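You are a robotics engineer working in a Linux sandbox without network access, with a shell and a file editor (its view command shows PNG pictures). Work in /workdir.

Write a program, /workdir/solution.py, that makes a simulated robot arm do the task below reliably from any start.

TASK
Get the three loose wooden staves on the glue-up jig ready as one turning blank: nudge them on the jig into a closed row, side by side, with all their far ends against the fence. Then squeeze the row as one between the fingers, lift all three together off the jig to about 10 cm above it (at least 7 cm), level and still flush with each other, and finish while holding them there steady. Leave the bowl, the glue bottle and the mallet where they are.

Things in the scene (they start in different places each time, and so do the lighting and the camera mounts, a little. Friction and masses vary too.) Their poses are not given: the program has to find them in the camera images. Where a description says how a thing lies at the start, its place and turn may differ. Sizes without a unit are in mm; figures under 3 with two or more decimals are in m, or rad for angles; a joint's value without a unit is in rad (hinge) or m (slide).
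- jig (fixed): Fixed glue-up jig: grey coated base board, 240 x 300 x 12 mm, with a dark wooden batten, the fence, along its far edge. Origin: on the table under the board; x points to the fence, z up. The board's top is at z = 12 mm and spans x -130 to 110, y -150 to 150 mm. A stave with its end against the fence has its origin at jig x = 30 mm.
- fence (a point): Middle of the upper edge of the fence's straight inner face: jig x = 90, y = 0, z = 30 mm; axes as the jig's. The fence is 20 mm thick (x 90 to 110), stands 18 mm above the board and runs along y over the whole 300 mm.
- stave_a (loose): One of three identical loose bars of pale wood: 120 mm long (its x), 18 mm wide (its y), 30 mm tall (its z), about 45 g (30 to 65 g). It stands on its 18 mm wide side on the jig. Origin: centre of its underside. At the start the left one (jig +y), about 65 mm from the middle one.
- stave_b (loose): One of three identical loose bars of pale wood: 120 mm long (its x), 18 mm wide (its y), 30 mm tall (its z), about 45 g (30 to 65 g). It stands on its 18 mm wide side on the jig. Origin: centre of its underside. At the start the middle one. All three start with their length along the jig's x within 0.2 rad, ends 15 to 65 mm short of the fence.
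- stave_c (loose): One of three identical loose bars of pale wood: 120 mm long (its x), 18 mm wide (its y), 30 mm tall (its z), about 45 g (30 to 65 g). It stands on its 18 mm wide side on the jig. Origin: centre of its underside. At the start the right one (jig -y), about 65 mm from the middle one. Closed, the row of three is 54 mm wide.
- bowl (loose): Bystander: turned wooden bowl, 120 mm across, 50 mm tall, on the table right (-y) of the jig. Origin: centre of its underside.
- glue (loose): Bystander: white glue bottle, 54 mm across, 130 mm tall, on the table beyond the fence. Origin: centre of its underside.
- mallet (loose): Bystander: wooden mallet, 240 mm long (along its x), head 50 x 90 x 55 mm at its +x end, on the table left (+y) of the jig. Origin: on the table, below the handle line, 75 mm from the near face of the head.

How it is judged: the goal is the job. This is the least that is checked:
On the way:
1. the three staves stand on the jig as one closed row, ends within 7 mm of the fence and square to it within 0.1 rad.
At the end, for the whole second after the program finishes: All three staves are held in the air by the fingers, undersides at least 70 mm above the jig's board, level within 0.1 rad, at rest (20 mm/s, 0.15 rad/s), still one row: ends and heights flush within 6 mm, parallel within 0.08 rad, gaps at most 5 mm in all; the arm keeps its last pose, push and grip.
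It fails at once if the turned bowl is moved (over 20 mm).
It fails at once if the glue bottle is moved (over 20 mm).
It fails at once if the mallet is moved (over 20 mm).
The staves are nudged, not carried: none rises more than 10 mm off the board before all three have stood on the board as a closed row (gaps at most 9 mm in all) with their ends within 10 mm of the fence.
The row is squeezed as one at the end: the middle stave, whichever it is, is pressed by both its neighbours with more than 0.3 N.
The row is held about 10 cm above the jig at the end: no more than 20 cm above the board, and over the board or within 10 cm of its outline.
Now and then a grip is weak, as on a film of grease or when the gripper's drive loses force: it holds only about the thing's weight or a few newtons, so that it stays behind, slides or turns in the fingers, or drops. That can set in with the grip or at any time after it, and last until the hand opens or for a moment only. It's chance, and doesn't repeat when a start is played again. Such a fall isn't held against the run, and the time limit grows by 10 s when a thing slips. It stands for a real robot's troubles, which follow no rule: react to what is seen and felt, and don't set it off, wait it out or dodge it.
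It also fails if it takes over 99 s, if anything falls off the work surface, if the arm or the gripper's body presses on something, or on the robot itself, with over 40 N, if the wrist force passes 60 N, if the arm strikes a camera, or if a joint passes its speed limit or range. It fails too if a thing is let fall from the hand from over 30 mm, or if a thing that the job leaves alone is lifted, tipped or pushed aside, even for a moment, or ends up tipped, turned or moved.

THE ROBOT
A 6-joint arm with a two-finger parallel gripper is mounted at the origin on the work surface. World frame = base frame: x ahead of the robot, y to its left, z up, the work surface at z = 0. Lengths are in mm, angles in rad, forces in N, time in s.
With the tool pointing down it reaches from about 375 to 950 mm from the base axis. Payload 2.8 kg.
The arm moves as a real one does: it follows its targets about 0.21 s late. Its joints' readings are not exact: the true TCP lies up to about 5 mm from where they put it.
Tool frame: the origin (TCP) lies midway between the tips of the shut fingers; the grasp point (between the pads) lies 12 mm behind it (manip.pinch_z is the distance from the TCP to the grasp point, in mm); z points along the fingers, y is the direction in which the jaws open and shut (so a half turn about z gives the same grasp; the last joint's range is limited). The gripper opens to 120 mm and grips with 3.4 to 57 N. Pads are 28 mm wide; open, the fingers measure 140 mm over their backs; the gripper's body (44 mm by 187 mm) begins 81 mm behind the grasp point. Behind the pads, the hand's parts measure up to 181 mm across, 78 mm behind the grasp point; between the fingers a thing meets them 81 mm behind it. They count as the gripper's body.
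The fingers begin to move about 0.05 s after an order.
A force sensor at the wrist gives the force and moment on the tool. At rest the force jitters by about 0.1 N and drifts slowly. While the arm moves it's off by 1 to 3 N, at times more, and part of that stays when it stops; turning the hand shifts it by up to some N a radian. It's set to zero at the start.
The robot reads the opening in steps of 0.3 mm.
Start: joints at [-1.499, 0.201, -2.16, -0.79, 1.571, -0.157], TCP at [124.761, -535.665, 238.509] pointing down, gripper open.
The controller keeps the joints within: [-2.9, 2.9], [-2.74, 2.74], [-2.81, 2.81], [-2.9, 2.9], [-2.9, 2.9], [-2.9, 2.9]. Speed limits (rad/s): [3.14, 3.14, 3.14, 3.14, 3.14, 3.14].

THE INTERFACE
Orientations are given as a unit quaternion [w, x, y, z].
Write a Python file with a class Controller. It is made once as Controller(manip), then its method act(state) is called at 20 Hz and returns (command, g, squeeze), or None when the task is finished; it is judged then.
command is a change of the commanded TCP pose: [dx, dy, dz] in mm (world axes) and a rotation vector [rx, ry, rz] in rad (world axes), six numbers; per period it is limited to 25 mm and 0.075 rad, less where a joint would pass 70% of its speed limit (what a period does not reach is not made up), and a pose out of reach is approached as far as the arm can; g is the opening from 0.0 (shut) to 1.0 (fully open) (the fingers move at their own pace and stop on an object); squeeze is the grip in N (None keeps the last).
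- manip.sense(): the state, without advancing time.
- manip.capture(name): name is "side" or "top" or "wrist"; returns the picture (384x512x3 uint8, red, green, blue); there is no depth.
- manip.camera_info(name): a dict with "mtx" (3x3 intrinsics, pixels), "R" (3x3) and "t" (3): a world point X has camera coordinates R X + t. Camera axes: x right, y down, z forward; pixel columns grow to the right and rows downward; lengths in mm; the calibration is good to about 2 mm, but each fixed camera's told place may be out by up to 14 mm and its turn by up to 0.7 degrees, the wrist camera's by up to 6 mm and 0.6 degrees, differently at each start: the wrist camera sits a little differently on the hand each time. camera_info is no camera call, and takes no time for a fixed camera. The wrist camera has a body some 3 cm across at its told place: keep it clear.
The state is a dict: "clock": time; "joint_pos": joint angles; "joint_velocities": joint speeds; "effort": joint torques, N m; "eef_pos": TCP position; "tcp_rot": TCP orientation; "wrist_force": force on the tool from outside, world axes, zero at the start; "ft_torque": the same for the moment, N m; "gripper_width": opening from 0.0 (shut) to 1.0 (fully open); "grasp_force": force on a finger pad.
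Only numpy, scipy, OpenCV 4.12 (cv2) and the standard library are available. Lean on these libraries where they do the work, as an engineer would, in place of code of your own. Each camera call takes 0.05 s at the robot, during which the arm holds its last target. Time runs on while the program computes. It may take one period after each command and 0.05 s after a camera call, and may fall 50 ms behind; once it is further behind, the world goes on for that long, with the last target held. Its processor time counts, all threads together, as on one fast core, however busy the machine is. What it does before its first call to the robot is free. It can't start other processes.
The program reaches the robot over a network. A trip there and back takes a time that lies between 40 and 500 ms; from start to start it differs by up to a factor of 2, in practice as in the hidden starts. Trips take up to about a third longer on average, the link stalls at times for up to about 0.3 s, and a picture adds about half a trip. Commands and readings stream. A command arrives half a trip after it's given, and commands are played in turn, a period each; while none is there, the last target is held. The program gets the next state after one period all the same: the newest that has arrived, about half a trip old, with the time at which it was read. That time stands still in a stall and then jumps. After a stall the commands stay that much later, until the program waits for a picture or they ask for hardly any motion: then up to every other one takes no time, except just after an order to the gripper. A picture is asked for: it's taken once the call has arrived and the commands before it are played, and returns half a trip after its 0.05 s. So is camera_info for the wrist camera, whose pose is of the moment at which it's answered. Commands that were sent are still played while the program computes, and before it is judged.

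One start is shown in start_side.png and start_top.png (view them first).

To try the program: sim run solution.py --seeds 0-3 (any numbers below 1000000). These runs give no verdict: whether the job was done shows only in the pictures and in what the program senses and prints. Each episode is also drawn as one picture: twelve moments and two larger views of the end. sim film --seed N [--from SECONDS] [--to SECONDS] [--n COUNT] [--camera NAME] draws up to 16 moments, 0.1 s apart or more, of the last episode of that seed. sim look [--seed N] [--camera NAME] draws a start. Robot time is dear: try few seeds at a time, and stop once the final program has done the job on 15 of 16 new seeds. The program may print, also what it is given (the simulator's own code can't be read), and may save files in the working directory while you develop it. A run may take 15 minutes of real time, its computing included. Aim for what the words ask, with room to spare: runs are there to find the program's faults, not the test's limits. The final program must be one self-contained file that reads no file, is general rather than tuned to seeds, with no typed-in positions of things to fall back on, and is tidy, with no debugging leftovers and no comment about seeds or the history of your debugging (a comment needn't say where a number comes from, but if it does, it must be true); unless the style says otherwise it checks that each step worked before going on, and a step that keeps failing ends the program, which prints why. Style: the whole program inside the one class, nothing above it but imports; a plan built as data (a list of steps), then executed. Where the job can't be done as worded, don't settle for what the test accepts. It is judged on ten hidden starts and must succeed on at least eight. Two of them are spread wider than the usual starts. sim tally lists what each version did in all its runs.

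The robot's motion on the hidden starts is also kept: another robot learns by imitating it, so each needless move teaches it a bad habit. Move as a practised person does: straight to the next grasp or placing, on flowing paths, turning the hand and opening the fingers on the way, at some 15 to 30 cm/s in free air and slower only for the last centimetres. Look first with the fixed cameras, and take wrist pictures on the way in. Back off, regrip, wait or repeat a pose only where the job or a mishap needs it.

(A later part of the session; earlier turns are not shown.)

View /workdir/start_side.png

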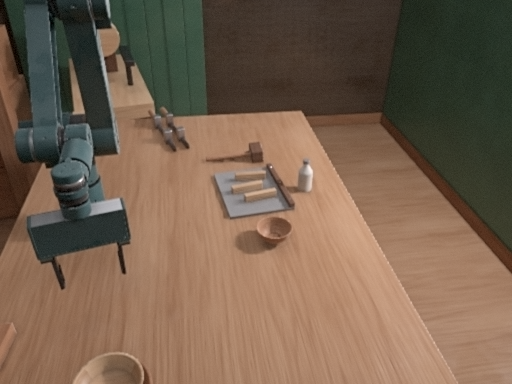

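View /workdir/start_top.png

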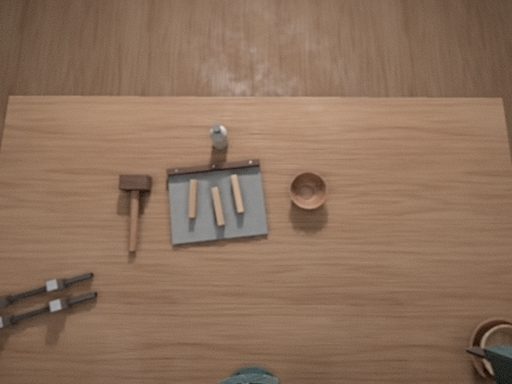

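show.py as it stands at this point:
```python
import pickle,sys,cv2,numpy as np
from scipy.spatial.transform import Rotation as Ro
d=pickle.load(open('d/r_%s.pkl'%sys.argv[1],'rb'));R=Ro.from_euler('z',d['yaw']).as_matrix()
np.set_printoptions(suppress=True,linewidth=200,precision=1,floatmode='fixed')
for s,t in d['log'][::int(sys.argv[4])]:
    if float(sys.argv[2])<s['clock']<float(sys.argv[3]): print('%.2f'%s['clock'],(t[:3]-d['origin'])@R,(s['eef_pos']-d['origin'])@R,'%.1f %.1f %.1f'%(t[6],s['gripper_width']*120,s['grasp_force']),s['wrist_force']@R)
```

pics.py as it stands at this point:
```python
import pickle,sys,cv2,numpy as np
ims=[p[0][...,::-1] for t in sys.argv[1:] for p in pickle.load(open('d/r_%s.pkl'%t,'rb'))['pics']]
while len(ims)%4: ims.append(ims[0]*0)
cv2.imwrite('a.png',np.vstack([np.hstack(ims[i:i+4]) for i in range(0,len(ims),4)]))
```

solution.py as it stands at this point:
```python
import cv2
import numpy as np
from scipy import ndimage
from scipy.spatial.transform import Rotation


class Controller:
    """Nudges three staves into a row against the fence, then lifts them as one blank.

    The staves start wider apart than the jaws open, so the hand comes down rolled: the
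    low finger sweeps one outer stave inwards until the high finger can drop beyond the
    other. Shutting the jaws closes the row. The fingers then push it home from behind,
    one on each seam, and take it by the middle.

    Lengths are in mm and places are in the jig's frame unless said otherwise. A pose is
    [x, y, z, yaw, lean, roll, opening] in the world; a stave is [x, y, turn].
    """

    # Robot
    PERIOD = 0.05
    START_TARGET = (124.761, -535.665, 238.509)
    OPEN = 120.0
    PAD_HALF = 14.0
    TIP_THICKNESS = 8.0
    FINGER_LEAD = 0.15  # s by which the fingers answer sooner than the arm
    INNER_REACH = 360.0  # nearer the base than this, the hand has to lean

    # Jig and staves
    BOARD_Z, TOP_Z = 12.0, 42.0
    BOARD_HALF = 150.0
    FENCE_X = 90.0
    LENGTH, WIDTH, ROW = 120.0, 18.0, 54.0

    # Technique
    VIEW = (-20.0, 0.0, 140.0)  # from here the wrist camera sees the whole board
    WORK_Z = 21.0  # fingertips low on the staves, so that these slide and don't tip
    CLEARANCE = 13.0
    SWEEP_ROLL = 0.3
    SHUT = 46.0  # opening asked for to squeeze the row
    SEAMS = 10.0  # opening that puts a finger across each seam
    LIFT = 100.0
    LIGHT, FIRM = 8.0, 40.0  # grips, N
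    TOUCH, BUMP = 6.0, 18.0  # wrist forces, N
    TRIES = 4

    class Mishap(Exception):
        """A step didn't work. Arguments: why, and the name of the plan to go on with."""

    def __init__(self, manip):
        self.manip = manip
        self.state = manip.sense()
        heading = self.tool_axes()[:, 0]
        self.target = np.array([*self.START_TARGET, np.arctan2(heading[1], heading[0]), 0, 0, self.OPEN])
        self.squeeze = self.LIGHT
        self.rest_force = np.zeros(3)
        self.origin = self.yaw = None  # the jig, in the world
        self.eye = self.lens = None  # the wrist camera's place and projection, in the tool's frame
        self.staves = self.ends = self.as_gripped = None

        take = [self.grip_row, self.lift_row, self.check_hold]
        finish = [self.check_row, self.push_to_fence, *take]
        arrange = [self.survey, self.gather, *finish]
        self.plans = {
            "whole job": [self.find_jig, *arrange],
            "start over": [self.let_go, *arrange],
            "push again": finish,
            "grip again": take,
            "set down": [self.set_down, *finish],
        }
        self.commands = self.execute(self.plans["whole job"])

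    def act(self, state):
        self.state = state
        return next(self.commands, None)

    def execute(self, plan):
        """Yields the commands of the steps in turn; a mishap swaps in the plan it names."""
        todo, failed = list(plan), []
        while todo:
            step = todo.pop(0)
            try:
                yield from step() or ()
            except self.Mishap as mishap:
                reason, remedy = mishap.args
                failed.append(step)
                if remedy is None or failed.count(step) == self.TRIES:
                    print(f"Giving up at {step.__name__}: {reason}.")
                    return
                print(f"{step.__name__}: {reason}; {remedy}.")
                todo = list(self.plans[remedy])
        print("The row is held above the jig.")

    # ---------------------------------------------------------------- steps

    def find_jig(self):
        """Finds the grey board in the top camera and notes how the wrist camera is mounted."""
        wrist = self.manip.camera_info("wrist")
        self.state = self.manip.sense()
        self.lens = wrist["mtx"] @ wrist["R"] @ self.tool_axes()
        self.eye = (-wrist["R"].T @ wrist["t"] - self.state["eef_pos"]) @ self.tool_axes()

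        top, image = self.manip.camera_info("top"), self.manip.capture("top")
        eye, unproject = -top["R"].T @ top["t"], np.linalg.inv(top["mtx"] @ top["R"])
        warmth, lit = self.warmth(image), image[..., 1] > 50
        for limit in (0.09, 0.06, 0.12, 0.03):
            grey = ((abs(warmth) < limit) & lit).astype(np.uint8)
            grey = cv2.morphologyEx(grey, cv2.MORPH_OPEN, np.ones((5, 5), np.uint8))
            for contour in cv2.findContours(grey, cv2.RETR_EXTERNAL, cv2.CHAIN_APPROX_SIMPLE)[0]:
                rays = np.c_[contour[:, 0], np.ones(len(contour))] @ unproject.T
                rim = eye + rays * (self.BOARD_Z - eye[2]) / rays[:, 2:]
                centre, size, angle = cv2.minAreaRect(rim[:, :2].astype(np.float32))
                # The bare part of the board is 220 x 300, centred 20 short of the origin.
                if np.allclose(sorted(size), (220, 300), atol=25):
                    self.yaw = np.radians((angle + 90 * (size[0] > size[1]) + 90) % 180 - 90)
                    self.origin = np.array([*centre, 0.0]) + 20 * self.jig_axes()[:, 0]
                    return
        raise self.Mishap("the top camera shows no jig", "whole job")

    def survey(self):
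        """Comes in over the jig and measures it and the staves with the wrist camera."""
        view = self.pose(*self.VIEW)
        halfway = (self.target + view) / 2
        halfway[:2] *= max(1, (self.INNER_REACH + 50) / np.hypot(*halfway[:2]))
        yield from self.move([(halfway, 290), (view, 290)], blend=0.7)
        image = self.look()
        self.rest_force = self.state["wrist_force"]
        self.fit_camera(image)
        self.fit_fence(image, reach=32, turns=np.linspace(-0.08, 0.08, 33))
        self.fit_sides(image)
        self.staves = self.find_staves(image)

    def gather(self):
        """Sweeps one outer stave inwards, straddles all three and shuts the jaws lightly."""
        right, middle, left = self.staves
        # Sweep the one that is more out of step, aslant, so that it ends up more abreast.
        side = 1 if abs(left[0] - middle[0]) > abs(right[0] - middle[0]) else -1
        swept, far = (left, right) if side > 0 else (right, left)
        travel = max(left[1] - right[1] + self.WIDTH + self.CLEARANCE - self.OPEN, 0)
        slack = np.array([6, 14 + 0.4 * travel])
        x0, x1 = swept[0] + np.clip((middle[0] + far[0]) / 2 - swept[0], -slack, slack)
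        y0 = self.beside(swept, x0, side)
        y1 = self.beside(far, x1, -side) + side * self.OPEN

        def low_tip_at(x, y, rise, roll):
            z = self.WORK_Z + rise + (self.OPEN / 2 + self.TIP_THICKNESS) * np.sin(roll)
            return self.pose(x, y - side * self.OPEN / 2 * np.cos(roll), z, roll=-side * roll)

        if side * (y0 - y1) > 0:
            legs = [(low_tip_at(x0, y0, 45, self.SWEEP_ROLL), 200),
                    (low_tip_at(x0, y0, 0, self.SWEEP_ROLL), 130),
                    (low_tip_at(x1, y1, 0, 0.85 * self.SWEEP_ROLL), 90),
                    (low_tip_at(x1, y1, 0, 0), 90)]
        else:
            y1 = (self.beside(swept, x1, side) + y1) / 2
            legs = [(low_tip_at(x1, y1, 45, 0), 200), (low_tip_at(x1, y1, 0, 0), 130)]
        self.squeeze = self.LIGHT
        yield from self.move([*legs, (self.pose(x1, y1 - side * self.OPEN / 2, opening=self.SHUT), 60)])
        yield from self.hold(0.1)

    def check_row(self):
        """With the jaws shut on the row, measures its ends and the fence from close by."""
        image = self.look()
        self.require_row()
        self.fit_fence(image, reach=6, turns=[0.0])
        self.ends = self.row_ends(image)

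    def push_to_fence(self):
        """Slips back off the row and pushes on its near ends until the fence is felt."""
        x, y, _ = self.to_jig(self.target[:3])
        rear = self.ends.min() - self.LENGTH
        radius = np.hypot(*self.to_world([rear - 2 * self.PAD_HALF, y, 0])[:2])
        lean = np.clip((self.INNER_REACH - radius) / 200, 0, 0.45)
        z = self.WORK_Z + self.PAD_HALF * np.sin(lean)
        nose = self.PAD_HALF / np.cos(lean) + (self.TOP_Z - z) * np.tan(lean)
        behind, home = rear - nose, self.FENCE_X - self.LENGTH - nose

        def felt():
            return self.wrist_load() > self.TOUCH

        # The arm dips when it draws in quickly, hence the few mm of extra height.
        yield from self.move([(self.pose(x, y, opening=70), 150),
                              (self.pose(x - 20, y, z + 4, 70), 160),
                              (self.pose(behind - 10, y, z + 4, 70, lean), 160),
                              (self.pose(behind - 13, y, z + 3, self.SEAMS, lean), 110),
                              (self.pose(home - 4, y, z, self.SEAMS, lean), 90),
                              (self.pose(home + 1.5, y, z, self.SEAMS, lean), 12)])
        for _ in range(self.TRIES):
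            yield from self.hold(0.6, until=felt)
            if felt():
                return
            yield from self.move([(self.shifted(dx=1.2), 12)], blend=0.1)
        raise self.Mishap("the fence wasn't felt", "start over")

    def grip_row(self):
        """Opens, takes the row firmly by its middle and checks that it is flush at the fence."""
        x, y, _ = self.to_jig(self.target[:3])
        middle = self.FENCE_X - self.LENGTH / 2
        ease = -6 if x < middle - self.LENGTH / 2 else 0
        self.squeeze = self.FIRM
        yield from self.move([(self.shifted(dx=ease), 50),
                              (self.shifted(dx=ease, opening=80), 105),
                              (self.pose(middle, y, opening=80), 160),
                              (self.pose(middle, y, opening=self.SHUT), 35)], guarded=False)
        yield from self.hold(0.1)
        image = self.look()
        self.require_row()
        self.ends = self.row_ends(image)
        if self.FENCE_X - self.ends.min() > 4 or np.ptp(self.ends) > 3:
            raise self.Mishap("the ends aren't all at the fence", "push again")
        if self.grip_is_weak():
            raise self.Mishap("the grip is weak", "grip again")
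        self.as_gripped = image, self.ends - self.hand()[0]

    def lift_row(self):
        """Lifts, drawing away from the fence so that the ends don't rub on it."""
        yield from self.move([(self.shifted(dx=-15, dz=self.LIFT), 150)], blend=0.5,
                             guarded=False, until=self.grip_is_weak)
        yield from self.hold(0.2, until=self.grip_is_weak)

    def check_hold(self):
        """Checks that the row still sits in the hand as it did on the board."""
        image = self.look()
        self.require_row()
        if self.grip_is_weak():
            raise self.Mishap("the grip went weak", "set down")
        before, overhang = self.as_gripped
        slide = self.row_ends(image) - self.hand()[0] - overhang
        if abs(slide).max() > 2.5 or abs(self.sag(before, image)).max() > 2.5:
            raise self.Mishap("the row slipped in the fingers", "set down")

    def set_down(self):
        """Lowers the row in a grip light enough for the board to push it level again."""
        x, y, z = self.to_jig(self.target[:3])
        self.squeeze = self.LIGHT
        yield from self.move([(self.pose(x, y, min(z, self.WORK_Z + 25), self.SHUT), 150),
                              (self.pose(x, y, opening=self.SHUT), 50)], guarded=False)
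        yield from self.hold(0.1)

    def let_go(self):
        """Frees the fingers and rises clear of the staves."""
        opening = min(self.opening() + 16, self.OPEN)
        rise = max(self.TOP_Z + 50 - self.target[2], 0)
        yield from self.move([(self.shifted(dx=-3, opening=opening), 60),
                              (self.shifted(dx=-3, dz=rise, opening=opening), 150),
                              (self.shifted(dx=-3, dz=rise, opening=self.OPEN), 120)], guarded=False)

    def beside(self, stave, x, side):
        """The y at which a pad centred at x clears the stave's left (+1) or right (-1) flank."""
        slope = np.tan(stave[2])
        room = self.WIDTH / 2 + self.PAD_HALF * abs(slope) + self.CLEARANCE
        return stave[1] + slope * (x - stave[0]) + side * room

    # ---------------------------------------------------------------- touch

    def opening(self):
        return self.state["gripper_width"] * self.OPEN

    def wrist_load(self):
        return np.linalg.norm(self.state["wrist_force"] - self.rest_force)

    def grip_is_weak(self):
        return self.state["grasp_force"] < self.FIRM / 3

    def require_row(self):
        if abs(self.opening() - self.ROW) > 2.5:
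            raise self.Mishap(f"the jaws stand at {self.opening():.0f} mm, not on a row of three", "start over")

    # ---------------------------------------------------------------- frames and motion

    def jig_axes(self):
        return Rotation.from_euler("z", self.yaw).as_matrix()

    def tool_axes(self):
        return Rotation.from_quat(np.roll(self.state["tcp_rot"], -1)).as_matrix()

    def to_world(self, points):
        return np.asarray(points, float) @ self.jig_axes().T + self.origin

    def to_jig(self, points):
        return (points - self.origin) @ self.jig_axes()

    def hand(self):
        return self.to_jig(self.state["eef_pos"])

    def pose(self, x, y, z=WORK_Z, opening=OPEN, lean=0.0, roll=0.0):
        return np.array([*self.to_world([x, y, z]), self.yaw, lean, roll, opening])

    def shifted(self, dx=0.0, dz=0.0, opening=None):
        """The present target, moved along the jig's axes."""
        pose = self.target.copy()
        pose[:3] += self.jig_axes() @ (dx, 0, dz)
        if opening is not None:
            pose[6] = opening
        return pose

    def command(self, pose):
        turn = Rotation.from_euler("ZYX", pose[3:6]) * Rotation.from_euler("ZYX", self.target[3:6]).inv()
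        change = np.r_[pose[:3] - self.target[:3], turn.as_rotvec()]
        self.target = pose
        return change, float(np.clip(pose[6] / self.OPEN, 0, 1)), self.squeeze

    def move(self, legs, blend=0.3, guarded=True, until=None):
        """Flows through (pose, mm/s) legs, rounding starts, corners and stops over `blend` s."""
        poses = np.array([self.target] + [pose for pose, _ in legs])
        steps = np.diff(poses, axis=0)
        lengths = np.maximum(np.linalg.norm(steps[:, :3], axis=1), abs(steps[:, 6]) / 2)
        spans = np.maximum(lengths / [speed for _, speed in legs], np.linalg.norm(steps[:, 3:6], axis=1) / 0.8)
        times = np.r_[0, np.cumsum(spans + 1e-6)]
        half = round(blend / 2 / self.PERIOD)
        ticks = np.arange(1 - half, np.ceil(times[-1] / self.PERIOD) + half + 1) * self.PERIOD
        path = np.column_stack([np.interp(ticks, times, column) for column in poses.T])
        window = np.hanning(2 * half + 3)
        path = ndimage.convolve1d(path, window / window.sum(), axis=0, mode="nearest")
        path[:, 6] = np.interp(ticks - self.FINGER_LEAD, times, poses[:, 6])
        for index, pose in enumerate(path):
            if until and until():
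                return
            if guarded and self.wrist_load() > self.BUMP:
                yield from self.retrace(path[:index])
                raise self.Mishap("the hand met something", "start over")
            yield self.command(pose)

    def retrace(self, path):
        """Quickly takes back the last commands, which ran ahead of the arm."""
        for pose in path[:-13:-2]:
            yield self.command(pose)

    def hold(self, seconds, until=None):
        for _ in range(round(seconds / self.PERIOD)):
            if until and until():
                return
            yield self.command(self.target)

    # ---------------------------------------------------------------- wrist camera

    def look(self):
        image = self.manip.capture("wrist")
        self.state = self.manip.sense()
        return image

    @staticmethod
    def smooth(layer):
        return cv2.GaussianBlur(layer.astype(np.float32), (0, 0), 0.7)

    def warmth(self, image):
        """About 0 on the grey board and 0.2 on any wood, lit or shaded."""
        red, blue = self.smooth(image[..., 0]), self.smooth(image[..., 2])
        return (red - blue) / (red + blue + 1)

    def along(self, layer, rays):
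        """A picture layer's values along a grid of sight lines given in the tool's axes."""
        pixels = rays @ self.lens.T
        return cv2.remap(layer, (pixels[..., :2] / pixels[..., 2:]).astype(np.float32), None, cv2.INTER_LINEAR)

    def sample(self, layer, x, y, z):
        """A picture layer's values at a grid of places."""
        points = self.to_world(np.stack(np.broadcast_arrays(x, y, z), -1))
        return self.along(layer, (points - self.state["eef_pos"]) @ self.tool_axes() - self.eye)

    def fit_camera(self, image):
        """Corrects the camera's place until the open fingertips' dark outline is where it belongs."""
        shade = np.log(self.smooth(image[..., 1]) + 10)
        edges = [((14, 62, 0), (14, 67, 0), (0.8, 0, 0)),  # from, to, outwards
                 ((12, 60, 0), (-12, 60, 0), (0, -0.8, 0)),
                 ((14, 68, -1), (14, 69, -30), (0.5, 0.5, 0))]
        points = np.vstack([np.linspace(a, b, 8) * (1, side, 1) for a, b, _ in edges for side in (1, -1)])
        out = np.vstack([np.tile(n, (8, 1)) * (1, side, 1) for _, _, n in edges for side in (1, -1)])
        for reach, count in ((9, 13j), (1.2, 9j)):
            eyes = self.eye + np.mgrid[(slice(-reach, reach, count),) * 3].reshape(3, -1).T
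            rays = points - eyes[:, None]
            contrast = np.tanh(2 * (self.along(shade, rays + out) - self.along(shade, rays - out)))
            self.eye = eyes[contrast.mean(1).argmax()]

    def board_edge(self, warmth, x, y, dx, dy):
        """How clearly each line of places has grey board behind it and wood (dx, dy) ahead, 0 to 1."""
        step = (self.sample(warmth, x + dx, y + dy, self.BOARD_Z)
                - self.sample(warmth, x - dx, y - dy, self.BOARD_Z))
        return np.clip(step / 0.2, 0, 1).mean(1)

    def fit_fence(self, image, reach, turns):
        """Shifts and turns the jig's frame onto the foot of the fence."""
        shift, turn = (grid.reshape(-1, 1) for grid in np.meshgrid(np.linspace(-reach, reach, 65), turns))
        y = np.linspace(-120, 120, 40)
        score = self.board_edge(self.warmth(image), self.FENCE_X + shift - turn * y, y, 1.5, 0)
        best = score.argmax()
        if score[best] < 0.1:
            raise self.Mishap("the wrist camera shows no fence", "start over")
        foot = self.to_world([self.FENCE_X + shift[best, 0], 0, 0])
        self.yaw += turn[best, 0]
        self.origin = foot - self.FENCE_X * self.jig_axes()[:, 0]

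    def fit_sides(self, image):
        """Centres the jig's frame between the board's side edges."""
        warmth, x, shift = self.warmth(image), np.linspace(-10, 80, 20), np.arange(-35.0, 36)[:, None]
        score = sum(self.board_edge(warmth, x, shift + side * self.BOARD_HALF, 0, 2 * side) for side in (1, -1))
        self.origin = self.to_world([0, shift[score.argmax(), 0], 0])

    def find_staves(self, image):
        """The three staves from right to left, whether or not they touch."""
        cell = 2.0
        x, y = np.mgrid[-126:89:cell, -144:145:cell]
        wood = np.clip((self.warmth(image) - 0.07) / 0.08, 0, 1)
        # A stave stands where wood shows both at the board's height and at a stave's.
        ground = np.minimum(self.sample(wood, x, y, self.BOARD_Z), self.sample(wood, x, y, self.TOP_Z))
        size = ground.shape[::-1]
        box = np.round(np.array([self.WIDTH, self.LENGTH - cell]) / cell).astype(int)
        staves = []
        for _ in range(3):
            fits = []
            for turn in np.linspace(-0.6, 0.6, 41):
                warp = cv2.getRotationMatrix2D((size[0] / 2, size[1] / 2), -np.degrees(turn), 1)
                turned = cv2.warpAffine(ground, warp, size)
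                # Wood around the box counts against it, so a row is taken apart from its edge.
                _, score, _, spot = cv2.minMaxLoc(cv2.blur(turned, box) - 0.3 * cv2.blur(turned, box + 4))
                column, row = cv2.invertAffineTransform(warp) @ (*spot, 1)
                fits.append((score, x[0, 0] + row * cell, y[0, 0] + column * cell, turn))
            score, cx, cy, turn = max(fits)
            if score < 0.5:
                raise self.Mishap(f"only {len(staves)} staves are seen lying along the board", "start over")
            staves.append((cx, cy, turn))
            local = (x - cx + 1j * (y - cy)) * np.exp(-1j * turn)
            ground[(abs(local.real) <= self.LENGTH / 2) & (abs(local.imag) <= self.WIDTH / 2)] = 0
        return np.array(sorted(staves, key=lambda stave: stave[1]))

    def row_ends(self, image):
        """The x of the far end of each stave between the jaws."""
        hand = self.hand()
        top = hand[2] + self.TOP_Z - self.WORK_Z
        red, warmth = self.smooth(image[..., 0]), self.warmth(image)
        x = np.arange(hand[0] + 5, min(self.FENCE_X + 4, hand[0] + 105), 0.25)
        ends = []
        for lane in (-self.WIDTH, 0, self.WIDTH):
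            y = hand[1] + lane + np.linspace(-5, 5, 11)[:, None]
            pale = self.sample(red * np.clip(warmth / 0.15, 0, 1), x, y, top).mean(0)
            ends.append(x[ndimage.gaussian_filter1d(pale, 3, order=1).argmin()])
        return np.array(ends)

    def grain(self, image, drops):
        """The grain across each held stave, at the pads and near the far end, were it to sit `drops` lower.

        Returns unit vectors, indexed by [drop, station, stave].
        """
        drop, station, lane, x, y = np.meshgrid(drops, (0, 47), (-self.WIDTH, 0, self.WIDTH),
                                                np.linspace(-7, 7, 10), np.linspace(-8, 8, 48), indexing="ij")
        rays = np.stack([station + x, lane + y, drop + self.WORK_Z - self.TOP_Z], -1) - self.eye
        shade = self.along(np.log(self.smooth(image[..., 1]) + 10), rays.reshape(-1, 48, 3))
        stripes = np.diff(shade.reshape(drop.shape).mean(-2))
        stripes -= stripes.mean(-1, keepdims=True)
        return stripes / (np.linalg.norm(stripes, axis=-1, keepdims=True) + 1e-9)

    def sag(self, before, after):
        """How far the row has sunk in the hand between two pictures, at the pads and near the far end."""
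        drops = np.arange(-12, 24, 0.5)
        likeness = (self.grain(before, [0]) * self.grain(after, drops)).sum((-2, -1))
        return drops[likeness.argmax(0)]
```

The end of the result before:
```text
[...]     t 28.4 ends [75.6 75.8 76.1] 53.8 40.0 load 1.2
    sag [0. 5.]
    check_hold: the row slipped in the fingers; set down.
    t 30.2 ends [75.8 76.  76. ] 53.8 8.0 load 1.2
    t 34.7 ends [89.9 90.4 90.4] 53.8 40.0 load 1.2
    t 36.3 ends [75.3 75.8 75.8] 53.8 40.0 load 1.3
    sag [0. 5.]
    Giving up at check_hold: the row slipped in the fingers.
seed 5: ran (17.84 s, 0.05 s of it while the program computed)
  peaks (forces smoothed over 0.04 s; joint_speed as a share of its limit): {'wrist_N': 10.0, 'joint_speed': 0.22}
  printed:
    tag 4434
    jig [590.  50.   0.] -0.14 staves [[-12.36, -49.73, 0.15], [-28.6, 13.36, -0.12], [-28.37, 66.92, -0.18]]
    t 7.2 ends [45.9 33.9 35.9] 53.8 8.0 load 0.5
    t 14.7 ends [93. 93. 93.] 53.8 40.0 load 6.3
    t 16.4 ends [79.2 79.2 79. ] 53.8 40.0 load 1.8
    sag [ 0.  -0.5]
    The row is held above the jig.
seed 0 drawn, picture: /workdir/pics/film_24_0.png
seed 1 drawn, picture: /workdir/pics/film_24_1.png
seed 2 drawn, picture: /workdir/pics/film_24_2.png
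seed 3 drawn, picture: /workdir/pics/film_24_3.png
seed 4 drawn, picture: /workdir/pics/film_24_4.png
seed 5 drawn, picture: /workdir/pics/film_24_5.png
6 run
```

```bash
cd /workdir; python3 - <<'E'
import pickle,numpy as np
d=pickle.load(open('d/r_20311.pkl','rb'))
for s,t in d['log']:
    if np.linalg.norm(s['wrist_force'])>14 or abs(s['joint_velocity']).max()>.8: print(round(s['clock'],2),s['wrist_force'].round(1),s['joint_velocity'].round(2),s['joint_pos'].round(2))
E
python3 show.py 20311 15.3 20 1; python3 show.py 4434 9 13.5 3; python3 pics.py 20311 4434
```

View /workdir/a.png

```text
15.39 [14.5 31.0 21.0] [14.7 31.0 21.3] 46.0 53.8 8.0 [-2.8 -2.4 -1.4]
15.42 [13.8 31.0 21.2] [14.7 31.0 21.3] 46.0 53.8 8.0 [-3.1 -2.4 -1.4]
15.49 [11.9 31.0 21.5] [14.7 31.0 21.2] 46.0 53.8 8.0 [-2.9 -2.3 -1.5]
15.54 [ 8.2 31.0 22.2] [14.7 31.0 21.2] 46.0 53.8 8.0 [-3.0 -2.3 -1.2]
15.57 [ 2.6 31.0 23.1] [14.6 31.0 21.1] 46.0 53.8 8.0 [-3.0 -2.4 -1.0]
15.64 [-4.5 31.0 24.0] [14.7 31.1 21.2] 61.0 53.8 8.0 [-2.9 -2.3 -0.9]
15.69 [-12.2  31.0  24.6] [14.7 31.0 21.2] 70.0 53.8 8.0 [-3.0 -2.3 -0.9]
15.73 [-20.2  31.0  24.9] [14.7 31.0 21.2] 70.0 53.8 8.0 [-2.9 -2.2 -1.0]
15.78 [-28.2  31.0  25.0] [14.8 31.1 21.3] 70.0 53.8 8.0 [-2.7 -2.0 -1.6]
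15.84 [-36.2  31.0  25.0] [15.3 31.1 21.6] 70.0 53.8 8.0 [-3.0 -2.0 -1.8]
15.87 [-44.2  31.0  25.0] [15.6 31.3 22.0] 70.0 53.8 8.0 [-2.0 -1.8 -2.0]
15.93 [-51.8  31.0  25.0] [13.8 31.5 22.6] 70.0 57.9 0.0 [-1.0 -1.6 -0.0]
15.99 [-58.5  31.0  25.0] [ 5.3 31.1 21.0] 70.0 66.5 0.0 [-3.0 -2.2 -0.2]
16.04 [-63.6  31.0  24.9] [-1.9 30.8 21.0] 70.0 68.8 0.0 [-1.9 -2.7 -0.0]
16.09 [-66.9  31.0  24.8] [-8.5 31.1 21.9] 70.0 69.5 0.0 [-2.0 -1.3  0.4]
16.13 [-68.6  31.0  24.6] [-14.2  31.1  22.4] 70.0 69.9 0.0 [-2.1 -1.9 -0.6]
16.19 [-69.3  31.0  24.4] [-22.8  31.2  22.8] 69.3 69.9 0.0 [-1.9 -2.1 -0.5]
16.23 [-69.2  31.0  24.2] [-29.1  31.2  23.0] 58.3 69.9 0.0 [-2.7 -2.4 -1.1]
16.29 [-68.3  31.0  23.9] [-37.3  31.4  23.9] 47.3 69.9 0.0 [-2.2 -2.9 -0.1]
16.32 [-66.2  31.0  23.5] [-41.5  31.5  24.5] 36.3 69.9 0.0 [-2.2 -1.9 -0.0]
16.38 [-63.0  31.0  23.0] [-47.2  31.6  25.5] 25.3 69.9 0.0 [-3.3 -3.3 -0.1]
16.40 [-59.1  31.0  22.4] [-49.8  31.8  26.1] 14.3 69.9 0.0 [-4.0 -3.2  0.5]
16.48 [-55.2  31.0  21.9] [-57.5  31.9  26.7] 10.0 69.5 0.0 [-2.6 -1.8 -0.4]
16.53 [-52.0  31.0  21.4] [-61.3  31.7  26.3] 10.0 64.7 0.0 [-3.7 -1.6  0.4]
16.59 [-49.8  31.0  21.2] [-64.2  31.5  25.7] 10.0 54.9 0.0 [-3.5 -2.3 -0.4]
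16.63 [-48.3  31.0  21.0] [-65.4  31.4  25.4] 10.0 50.1 0.0 [-3.1 -1.8 -0.1]
16.69 [-47.5  31.0  21.0] [-66.2  31.3  24.9] 10.0 39.9 0.0 [-3.7 -1.9 -0.0]
16.73 [-46.9  31.0  21.0] [-66.2  31.3  24.6] 10.0 33.1 0.0 [-3.0 -1.6 -0.3]
16.79 [-46.3  31.0  21.0] [-66.6  31.2  24.1] 10.0 19.1 0.0 [-3.2 -2.2 -0.3]
16.81 [-45.7  31.0  21.0] [-66.6  31.2  24.0] 10.0 16.4 0.0 [-3.9 -2.1 -0.2]
16.89 [-45.1  31.0  21.0] [-62.5  32.2  23.5] 10.0 11.2 0.0 [-1.7 -2.1  0.5]
16.93 [-44.5  31.0  21.0] [-59.9  32.8  23.0] 10.0 10.6 0.0 [-2.0 -2.2 -0.4]
16.98 [-44.1  31.0  21.0] [-57.1  32.9  22.6] 10.0 10.2 0.4 [-3.9 -2.2  0.6]
17.04 [-43.8  31.0  21.0] [-53.4  32.7  22.1] 10.0 9.9 0.2 [-2.8 -2.4  1.3]
17.08 [-43.7  31.0  21.0] [-51.6  32.4  21.8] 10.0 9.9 0.2 [-2.7 -2.2  1.4]
17.12 [-43.6  31.0  21.0] [-50.2  32.2  21.6] 10.0 9.9 0.2 [-3.3 -1.8  1.4]
17.15 [-43.6  31.0  21.0] [-49.6  32.0  21.4] 10.0 9.9 0.2 [-3.5 -1.7  0.9]
17.24 [-43.6  31.0  21.0] [-47.8  31.5  21.0] 10.0 9.9 0.2 [-3.1 -2.3  0.5]
17.29 [-43.6  31.0  21.0] [-47.0  31.4  20.9] 10.0 9.9 0.2 [-3.4 -2.2  0.3]
17.34 [-43.6  31.0  21.0] [-46.3  31.2  20.7] 10.0 9.9 0.2 [-3.1 -2.3  0.1]
17.38 [-43.6  31.0  21.0] [-45.9  31.1  20.6] 10.0 9.9 0.2 [-3.2 -2.3 -0.0]
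17.42 [-43.6  31.0  21.0] [-45.4  31.0  20.5] 10.0 9.9 0.2 [-3.3 -2.3 -0.1]
17.48 [-43.6  31.0  21.0] [-44.9  31.0  20.5] 10.0 9.9 0.2 [-3.1 -2.0  0.0]
17.53 [-43.6  31.0  21.0] [-44.6  30.9  20.4] 10.0 9.9 0.2 [-3.2 -2.3 -0.3]
17.59 [-43.6  31.0  21.0] [-44.4  30.9  20.4] 10.0 9.9 0.2 [-3.3 -2.2  0.0]
17.64 [-43.6  31.0  21.0] [-44.3  30.9  20.3] 10.0 9.9 0.2 [-3.2 -2.3  0.0]
17.68 [-43.6  31.0  21.0] [-44.2  30.9  20.3] 10.0 9.9 0.2 [-3.6 -2.4  0.1]
17.74 [-43.6  31.0  21.0] [-44.2  30.9  20.3] 10.0 9.9 0.2 [-3.5 -2.5  0.2]
17.79 [-43.6  31.0  21.0] [-44.2  30.9  20.3] 10.0 9.9 0.2 [-3.5 -2.4  0.1]
17.84 [-43.5  31.0  21.0] [-44.2  30.8  20.3] 10.0 9.9 0.2 [-3.5 -2.3  0.2]
17.89 [-43.0  31.0  21.0] [-44.1  30.9  20.3] 10.0 9.9 0.2 [-3.5 -2.2  0.2]
17.93 [-42.6  31.0  21.0] [-44.1  30.9  20.3] 10.0 9.9 0.2 [-3.4 -2.3  0.2]
17.99 [-42.4  31.0  21.0] [-44.1  30.9  20.3] 10.0 9.9 0.2 [-3.4 -2.3  0.2]
18.04 [-42.4  31.0  21.0] [-44.1  30.9  20.3] 10.0 9.9 0.2 [-3.4 -2.3  0.2]
18.09 [-42.4  31.0  21.0] [-44.1  30.9  20.3] 10.0 9.9 0.2 [-3.5 -2.4  0.2]
18.12 [-42.4  31.0  21.0] [-44.1  30.9  20.3] 10.0 9.9 0.2 [-3.5 -2.3  0.2]
18.19 [-42.4  31.0  21.0] [-44.1  30.8  20.3] 10.0 9.9 0.2 [-3.6 -2.5  0.2]
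18.24 [-42.4  31.0  21.0] [-44.1  30.9  20.2] 10.0 9.9 0.5 [-4.2 -2.6  0.6]
18.29 [-42.4  31.0  21.0] [-44.1  30.9  20.2] 10.0 9.9 1.1 [-5.1 -2.5  1.9]
18.34 [-42.4  31.0  21.0] [-44.0  30.9  20.1] 10.0 9.9 1.9 [-6.5 -2.8  3.5]
18.38 [-42.5  31.0  21.0] [-44.1  30.9  20.0] 10.0 9.9 2.3 [-7.5 -2.7  4.7]
18.38 [-42.9  31.0  21.0] [-44.1  30.9  20.0] 10.0 9.9 2.3 [-7.5 -2.7  4.7]
18.49 [-43.8  31.0  21.0] [-44.0  30.9  20.0] 10.0 9.9 3.1 [-9.0 -3.0  6.0]
18.54 [-45.1  31.0  21.0] [-44.1  30.9  19.9] 10.0 9.9 3.1 [-9.2 -3.0  6.4]
18.59 [-46.5  31.0  21.0] [-44.0  30.9  19.9] 10.0 9.9 3.2 [-9.4 -3.0  6.7]
18.64 [-47.6  31.0  21.0] [-44.0  30.9  20.0] 10.0 9.9 3.3 [-9.5 -3.1  6.8]
18.68 [-48.2  31.0  21.0] [-44.0  30.9  19.9] 10.0 9.9 3.3 [-9.5 -3.0  6.8]
18.72 [-48.4  31.0  21.0] [-44.0  30.9  19.9] 10.0 9.9 3.3 [-9.5 -3.0  6.8]
18.79 [-48.4  31.0  21.0] [-44.1  30.9  19.9] 16.3 9.9 3.3 [-9.4 -3.1  6.8]
18.84 [-48.2  31.0  21.0] [-44.0  30.9  19.9] 26.8 9.9 3.3 [-9.5 -3.0  6.7]
18.88 [-46.9  31.0  21.0] [-44.0  30.9  19.9] 37.3 9.9 3.3 [-9.5 -3.1  6.7]
18.93 [-44.0  31.0  21.0] [-44.1  30.9  19.9] 47.8 9.9 3.3 [-9.4 -3.0  6.7]
18.98 [-39.2  31.0  21.0] [-44.0  30.9  19.9] 58.3 9.9 3.3 [-9.4 -3.0  6.7]
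19.04 [-32.6  31.0  21.0] [-44.0  30.9  19.9] 68.8 9.9 1.8 [-6.7 -2.5  3.4]
19.09 [-24.9  31.0  21.0] [-44.2  30.7  20.0] 79.3 11.9 0.7 [-4.1 -2.4 -0.8]
19.13 [-17.0  31.0  21.0] [-44.4  30.6  20.4] 80.0 15.7 0.4 [-3.6 -2.7 -0.3]
19.19 [-9.0 31.0 21.0] [-44.9  30.4  20.8] 80.0 25.2 0.1 [-3.6 -2.0  0.0]
19.23 [-1.0 31.0 21.0] [-45.4  30.2  20.8] 80.0 33.4 0.0 [-3.4 -2.2  0.2]
19.28 [ 7.0 31.0 21.0] [-45.5  30.3  20.8] 80.0 43.6 0.0 [-3.3 -2.0 -0.3]
19.33 [14.4 31.0 21.0] [-45.3  30.2  20.9] 80.0 53.8 0.0 [-3.0 -2.3 -0.4]
19.39 [20.6 31.0 21.0] [-45.0  30.4  20.5] 80.0 66.1 0.0 [-4.4 -2.3 -0.6]
19.44 [25.1 31.0 21.0] [-42.4  31.3  19.8] 80.0 75.0 8.6 [-17.7  -1.2  13.8]
19.49 [27.6 31.0 21.0] [-41.6  31.1  19.0] 80.0 78.4 19.8 [-41.6  -3.8  39.0]
19.54 [28.7 31.0 21.0] [-39.2  30.7  17.5] 80.0 79.4 0.0 [-14.4  -4.2  -1.7]
19.58 [28.9 31.0 21.0] [-25.7  31.4  19.0] 79.1 79.7 0.0 [ 2.0 -0.3 -1.7]
19.62 [28.9 31.0 21.0] [-16.2  31.8  21.4] 75.6 79.7 0.1 [-3.0 -1.7  2.6]
19.69 [28.9 31.0 21.0] [-6.7 31.9 20.4] 72.1 80.1 0.0 [-3.5 -3.0 -1.8]
19.73 [28.9 31.0 21.0] [-0.6 31.7 20.5] 68.6 80.1 0.0 [-3.7 -2.5  0.1]
19.77 [28.9 31.0 21.0] [ 4.4 32.0 20.7] 65.1 80.1 0.0 [-2.3 -2.1  0.4]
19.82 [28.9 31.0 21.0] [11.1 31.9 21.0] 61.6 80.1 0.0 [-2.9 -3.0  0.4]
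19.88 [28.9 31.0 21.0] [17.5 31.9 21.4] 58.1 79.7 0.0 [-3.1 -3.2 -1.0]
19.93 [28.9 31.0 21.0] [21.6 31.8 21.7] 54.6 79.1 0.0 [-2.5 -2.4  0.5]
19.99 [28.9 31.0 21.0] [25.0 31.6 21.9] 51.1 75.0 0.0 [-2.2 -2.0  0.3]
9.12 [-45.9  31.5  21.0] [-72.7  32.8  24.8] 10.0 9.9 0.1 [-1.5 -0.8  1.4]
9.27 [-44.1  31.5  21.0] [-60.4  32.0  22.7] 10.0 9.9 0.1 [-0.9 -1.5  0.7]
9.43 [-42.8  31.5  21.0] [-50.8  31.6  21.6] 10.0 9.9 0.1 [-1.1 -1.1 -0.1]
9.54 [-42.5  31.5  21.0] [-47.6  31.5  21.1] 10.0 9.9 0.1 [-0.7 -1.8 -0.1]
9.73 [-42.5  31.5  21.0] [-45.3  31.5  20.9] 10.0 9.9 0.2 [-0.5 -1.3  0.5]
9.88 [-42.5  31.5  21.0] [-43.7  31.4  20.9] 10.0 9.9 0.1 [-1.1 -1.3  0.2]
10.03 [-42.5  31.5  21.0] [-42.9  31.4  20.9] 10.0 9.9 0.1 [-0.7 -1.6 -0.0]
10.18 [-42.5  31.5  21.0] [-42.7  31.5  20.9] 10.0 9.9 0.1 [-0.6 -1.5 -0.1]
10.29 [-41.5  31.5  21.0] [-42.6  31.5  21.0] 10.0 9.9 0.1 [-0.7 -1.5 -0.4]
10.47 [-41.3  31.5  21.0] [-42.5  31.5  21.0] 10.0 9.9 0.1 [-0.7 -1.4 -0.2]
10.62 [-41.3  31.5  21.0] [-42.4  31.5  21.0] 10.0 9.9 0.1 [-0.7 -1.3 -0.5]
10.77 [-41.3  31.5  21.0] [-41.6  31.5  21.2] 10.0 9.9 0.1 [-0.4 -1.4 -0.2]
10.93 [-41.3  31.5  21.0] [-41.3  31.5  21.2] 10.0 9.9 0.1 [-0.8 -1.5  0.0]
11.08 [-41.2  31.5  21.0] [-41.2  31.5  21.1] 10.0 9.9 0.1 [-0.5 -1.3  0.8]
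11.23 [-40.1  31.5  21.0] [-41.3  31.5  20.8] 10.0 9.9 0.0 [-0.3 -1.5  0.1]
11.38 [-40.1  31.5  21.0] [-41.4  31.5  20.8] 10.0 9.9 0.0 [-0.4 -1.4  0.0]
11.53 [-40.1  31.5  21.0] [-41.2  31.5  20.8] 10.0 9.9 0.3 [-1.1 -1.5  0.2]
11.68 [-40.1  31.5  21.0] [-40.3  31.6  20.9] 10.0 9.9 0.1 [-0.6 -1.6  0.1]
11.83 [-40.1  31.5  21.0] [-40.2  31.6  21.0] 10.0 9.9 0.1 [-0.9 -1.4 -0.1]
11.98 [-39.5  31.5  21.0] [-40.2  31.6  20.9] 10.0 9.9 0.1 [-0.8 -1.5 -0.1]
12.12 [-38.9  31.5  21.0] [-40.0  31.3  21.0] 10.0 9.9 0.1 [-0.3 -1.4  0.2]
12.28 [-38.9  31.5  21.0] [-40.1  31.2  21.0] 10.0 9.9 0.1 [-0.7 -1.5 -0.0]
12.43 [-38.9  31.5  21.0] [-39.9  31.3  20.9] 10.0 9.9 2.1 [-4.8 -1.9  3.6]
12.58 [-40.3  31.5  21.0] [-39.9  31.4  20.9] 10.0 9.9 3.5 [-7.5 -2.1  6.1]
12.70 [-44.0  31.5  21.0] [-39.9  31.4  20.9] 10.0 9.9 3.7 [-7.9 -2.1  6.6]
12.88 [-44.9  31.5  21.0] [-39.9  31.4  20.9] 16.3 9.9 3.7 [-8.1 -2.2  6.8]
13.03 [-40.5  31.5  21.0] [-39.9  31.4  20.9] 47.8 9.9 3.7 [-8.0 -2.1  6.7]
13.18 [-21.4  31.5  21.0] [-40.6  31.0  20.6] 79.3 13.3 0.0 [-0.6 -1.9 -0.5]
13.32 [ 2.6 31.5 21.0] [-43.1  30.7  20.1] 80.0 37.1 0.0 [-0.6 -1.6 -0.4]
13.47 [23.3 31.5 21.0] [-41.3  31.1  20.4] 80.0 68.2 0.0 [-2.2 -1.5  0.3]
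Traceback (most recent call last):
  File "<stdin>", line 4, in <module>
KeyError: 'joint_velocity'
```

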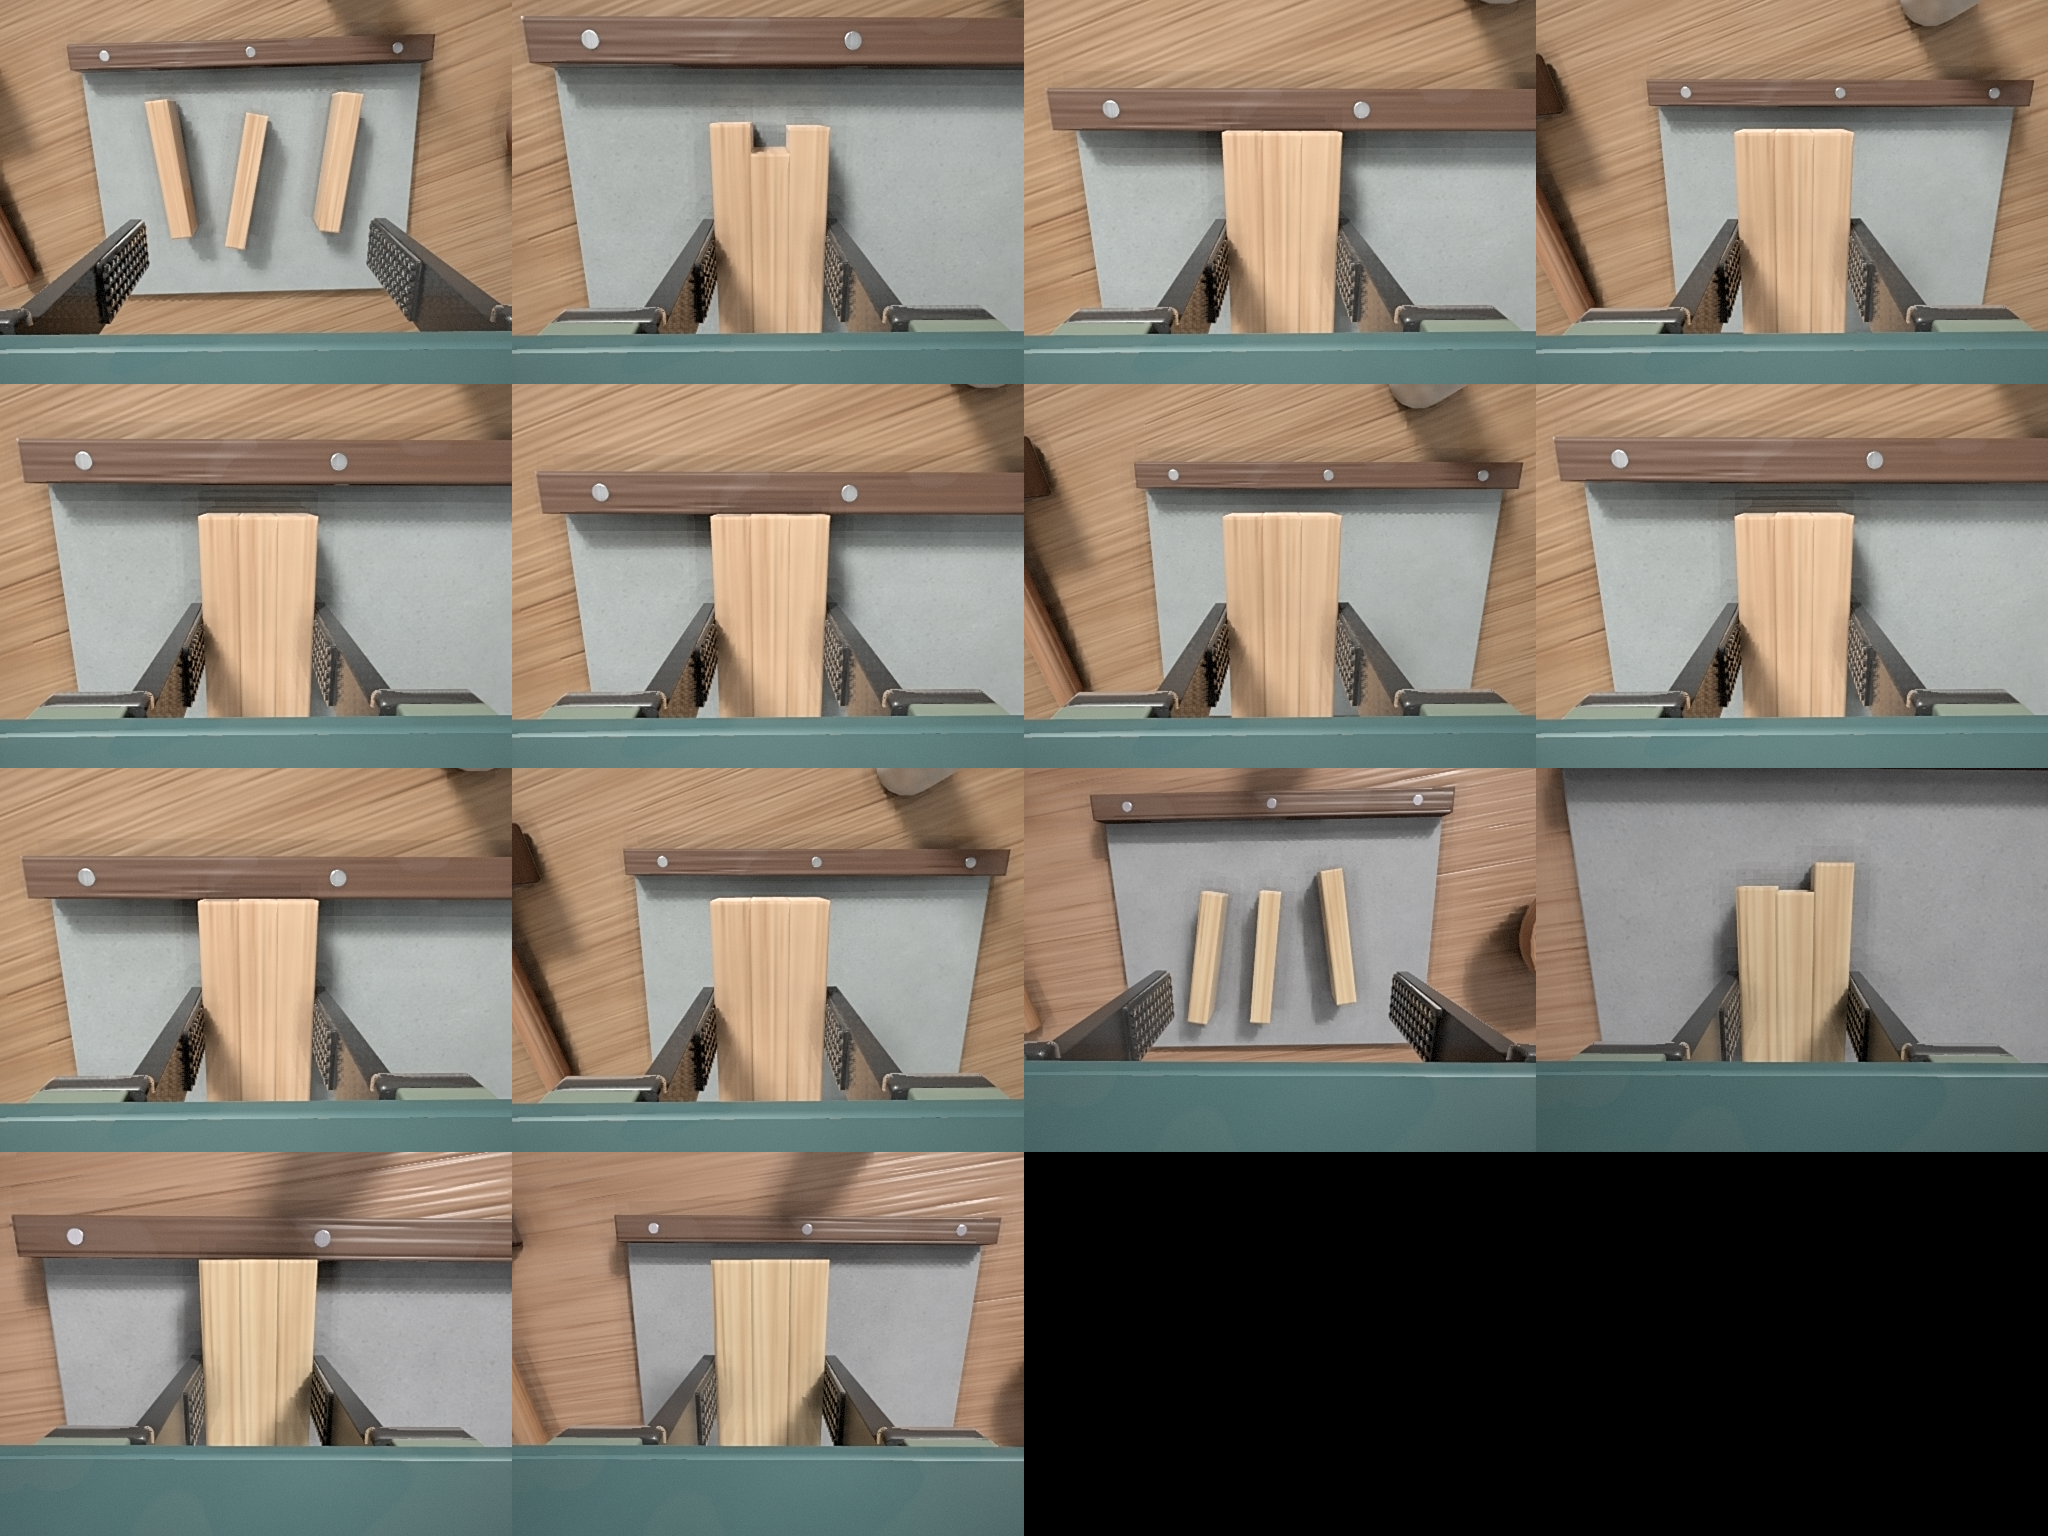

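```bash
cd /workdir; python3 - <<'E'
s=open('solution.py').read()
def rep(a,b):
    global s
    assert s.count(a)==1,a
    s=s.replace(a,b)
s=s[:s.index('    def grain')]+'''    def grain(self, image, drops):
        """The grain across the held row, at the pads and near the far end, were it to sit `drops` lower.

        Returns unit vectors, indexed by [drop, station]. The row's outline is left out,
        since what lies behind it changes.
        """
        drop, station, x, y = np.meshgrid(drops, (0, 44), np.linspace(-7, 7, 10), np.linspace(-22, 22, 128),
                                          indexing="ij")
        rays = np.stack([station + x, y, drop + self.WORK_Z - self.TOP_Z], -1) - self.eye
        shade = self.along(self.shade(image), rays.reshape(-1, *rays.shape[-2:]))
        stripes = np.diff(shade.reshape(drop.shape).mean(-2))
        stripes -= ndimage.gaussian_filter1d(stripes, 8)
        return stripes / (np.linalg.norm(stripes, axis=-1, keepdims=True) + 1e-9)

    def sag(self, before, after):
        """How far the row has sunk in the hand between two pictures, at the pads and near the far end."""
        drops = np.arange(-12, 24, 0.5)
        likeness = (self.grain(before, [0]) * self.grain(after, drops)).sum(-1)
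        return np.where(likeness.max(0) > 0.5, drops[likeness.argmax(0)], np.inf)
'''
rep('''        shade = np.log(self.smooth(image[..., 1]) + 10)
        edges''','''        shade = self.shade(image)
        edges''')
rep('''    def along(''','''    def shade(self, image):
        return np.log(self.smooth(image[..., 1]) + 10)

    def along(''')
rep('''        y0 = self.beside(swept, x0''','''        x1 = max(x1, self.FENCE_X - self.eye[0] - self.SIGHT)
        y0 = self.beside(swept, x0''')
rep('''    WORK_Z = 21''','''    SIGHT = 43.0  # with the hand down, the camera sees the board at least this far ahead of itself
    WORK_Z = 21''')
rep('''(self.pose(home + 1.5, y, z, self.SEAMS, lean), 12)])
        for _ in range(self.TRIES):
            yield from self.hold(0.6, until=felt)
            if felt():
                return
            yield from self.move([(self.shifted(dx=1.2), 12)], blend=0.1)
        raise self.Mishap("the fence wasn't felt", "start over")
''','''(self.pose(home + 1, y, z, self.SEAMS, lean), 15)])
        yield from self.move([(self.shifted(dx=8), 2.5)], blend=0.1, until=felt)
        if not felt():
            raise self.Mishap("the fence wasn't felt", "start over")
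''')
rep('''        ease = -6 if x < middle - self.LENGTH / 2 else 0
''','''        # Fingers that opened while still on the ends would drag the outer staves apart.
        ease = -10 if x < middle - self.LENGTH / 2 else 0
''')
rep('''[(self.shifted(dx=ease), 50),
                              (self.shifted(dx=ease, opening=80), 105),
                              (self.pose(middle, y, opening=80), 160),
                              (self.pose(middle, y, opening=self.SHUT), 35)]''','''[(self.shifted(dx=0.8 * ease), 60),
                              (self.shifted(dx=ease), 8),
                              (self.shifted(dx=ease, opening=86), 110),
                              (self.pose(middle, y, opening=86), 160),
                              (self.pose(middle, y, opening=self.SHUT), 40)]''')
open('solution.py','w').write(s)
E
cat > off.py <<'E'
import pickle,glob,numpy as np,time
from solution import Controller as C
np.set_printoptions(suppress=True,precision=2)
for f in glob.glob('d/r_*'):
    P=pickle.load(open(f,'rb'))['pics']
    c=C.__new__(C);c.__dict__.update(P[2][1])
    dr=np.arange(-12,24,.5);L=(c.grain(P[2][0],[0])*c.grain(P[3][0],dr)).sum(-1);print(f,L.max(0),c.sag(P[2][0],P[3][0]),'close-hover',-c.to_jig(P[1][1]['origin'])[0].round(1),c.eye)
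E
python3 off.py; cat solution.py tail.py > dev.py; sim run dev.py --seeds 0,5,8,9,10,11
```

```text
d/r_4434.pkl [0.99 1.  ] [0. 0.] close-hover -5.1 [  61.94   -1.22 -162.01]
d/r_4141.pkl [1. 1.] [0. 0.] close-hover -0.7 [  64.93   -0.04 -163.82]
d/r_20311.pkl [0.99 1.  ] [0. 0.] close-hover -0.0 [  69.45   -1.49 -158.13]
d/r_59046.pkl [0.99 1.  ] [0. 0.] close-hover -1.7 [  68.25    4.18 -158.11]
d/r_65050.pkl [1.   0.99] [0. 0.] close-hover -2.1 [  70.38   -0.63 -160.91]
d/r_56956.pkl [1. 1.] [0. 0.] close-hover 0.2 [  66.43    1.74 -157.83]
d/r_11598.pkl [1. 1.] [0. 0.] close-hover -0.2 [  66.43   -1.51 -155.09]
d/r_29372.pkl [1. 1.] [0. 0.] close-hover -0.7 [  65.85    0.27 -156.9 ]
seed 0: ran (15.32 s, 0.05 s of it while the program computed)
  peaks (forces smoothed over 0.04 s; joint_speed as a share of its limit): {'wrist_N': 12.98, 'joint_speed': 0.23}
  printed:
    tag 20311
    jig [492.   7.   0.] -0.33 staves [[7.02, -75.55, -0.12], [-7.27, 4.13, -0.18], [4.04, 68.25, 0.09]]
    t 7.0 ends [62.4 53.2 63.7] 53.8 8.0 load 0.6
    t 12.2 ends [90.6 90.6 90.6] 53.8 40.0 load 1.9
    t 13.9 ends [77.6 77.6 77.3] 53.8 40.0 load 1.5
    sag [0. 0.]
    The row is held above the jig.
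seed 5: ran (16.25 s, 0.05 s of it while the program computed)
  peaks (forces smoothed over 0.04 s; joint_speed as a share of its limit): {'wrist_N': 13.3, 'joint_speed': 0.22}
  printed:
    tag 4434
    jig [590.  50.   0.] -0.14 staves [[-12.36, -49.73, 0.15], [-28.6, 13.36, -0.12], [-28.37, 66.92, -0.18]]
    t 7.2 ends [51.1 32.9 35.1] 53.8 8.0 load 0.5
    t 13.1 ends [90.8 91.3 90.8] 53.8 40.0 load 6.3
    t 14.8 ends [76.6 76.8 76.6] 53.8 40.0 load 1.5
    sag [0. 0.]
    The row is held above the jig.
seed 8: ran (16.05 s)
  peaks (forces smoothed over 0.04 s; joint_speed as a share of its limit): {'wrist_N': 12.72, 'joint_speed': 0.23}
  printed:
    tag 3526
    jig [474.  64.   0.] 0.22 staves [[-24.01, -65.85, -0.03], [-25.7, 4.71, -0.09], [7.98, 66.56, -0.06]]
    t 7.2 ends [38.1 36.3 54.8] 53.8 8.0 load 1.5
    t 12.9 ends [90.  90.3 90.5] 53.8 40.0 load 1.4
    t 14.7 ends [76.4 76.9 76.9] 53.8 40.0 load 1.4
    sag [0. 0.]
    The row is held above the jig.
seed 9: ran (15.52 s, 0.05 s of it while the program computed)
  peaks (forces smoothed over 0.04 s; joint_speed as a share of its limit): {'wrist_N': 13.82, 'joint_speed': 0.21}
  printed:
    tag 55755
    jig [588.  26.   0.] 0.21 staves [[-30.79, -59.97, 0.12], [-29.09, -4.1, -0.18], [0.24, 68.35, 0.18]]
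    t 7.0 ends [33.2 33.7 54.7] 53.8 8.0 load 1.4
    t 12.5 ends [89.9 90.7 90.7] 53.8 40.0 load 5.3
    t 14.1 ends [75.2 76.2 76.5] 53.8 39.9 load 1.3
    sag [0. 0.]
    The row is held above the jig.
seed 10: ran (14.11 s)
  peaks (forces smoothed over 0.04 s; joint_speed as a share of its limit): {'wrist_N': 11.35, 'joint_speed': 0.2}
  printed:
    tag 31212
    jig [ 516. -146.    0.] -0.23 staves [[-6.36, -62.95, 0.18], [-11.83, 3.63, -0.06], [-9.5, 51.84, 0.15]]
    t 6.3 ends [50.8 47.1 50.1] 53.8 8.0 load 1.2
    t 11.1 ends [89.8 90.1 90.1] 53.8 40.0 load 3.9
    t 12.8 ends [75.3 75.3 75.3] 53.8 40.0 load 0.9
    sag [0. 0.]
    The row is held above the jig.
seed 11: stopped at 19.95 s: the force at the wrist passed 60 N (19.95 s)
  peaks (forces smoothed over 0.04 s; joint_speed as a share of its limit): {'wrist_N': 61.61, 'joint_speed': 0.25}
  printed:
    tag 10213
    jig [445.  89.   0.] -0.32 staves [[-2.28, -62.57, 0.12], [12.0, 6.0, 0.0], [-24.89, 75.87, -0.15]]
    t 7.4 ends [60.7 71.7 51.7] 53.8 8.0 load 1.7
    grip_row: the jaws stand at 46 mm, not on a row of three; start over.
    jig [465.  86.   0.] -0.32 staves [[-0.81, -92.65, 0.48], [4.5, -35.31, 0.27], [-0.3, -17.97, 0.27]]
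    t 18.0 ends [66.6 67.8 62.8] 53.8 8.0 load 1.3
seed 0 drawn, picture: /workdir/pics/film_30_0.png
seed 5 drawn, picture: /workdir/pics/film_30_5.png
seed 8 drawn, picture: /workdir/pics/film_30_8.png
seed 9 drawn, picture: /workdir/pics/film_30_9.png
seed 10 drawn, picture: /workdir/pics/film_30_10.png
seed 11 drawn, picture: /workdir/pics/film_30_11.png
6 run
```

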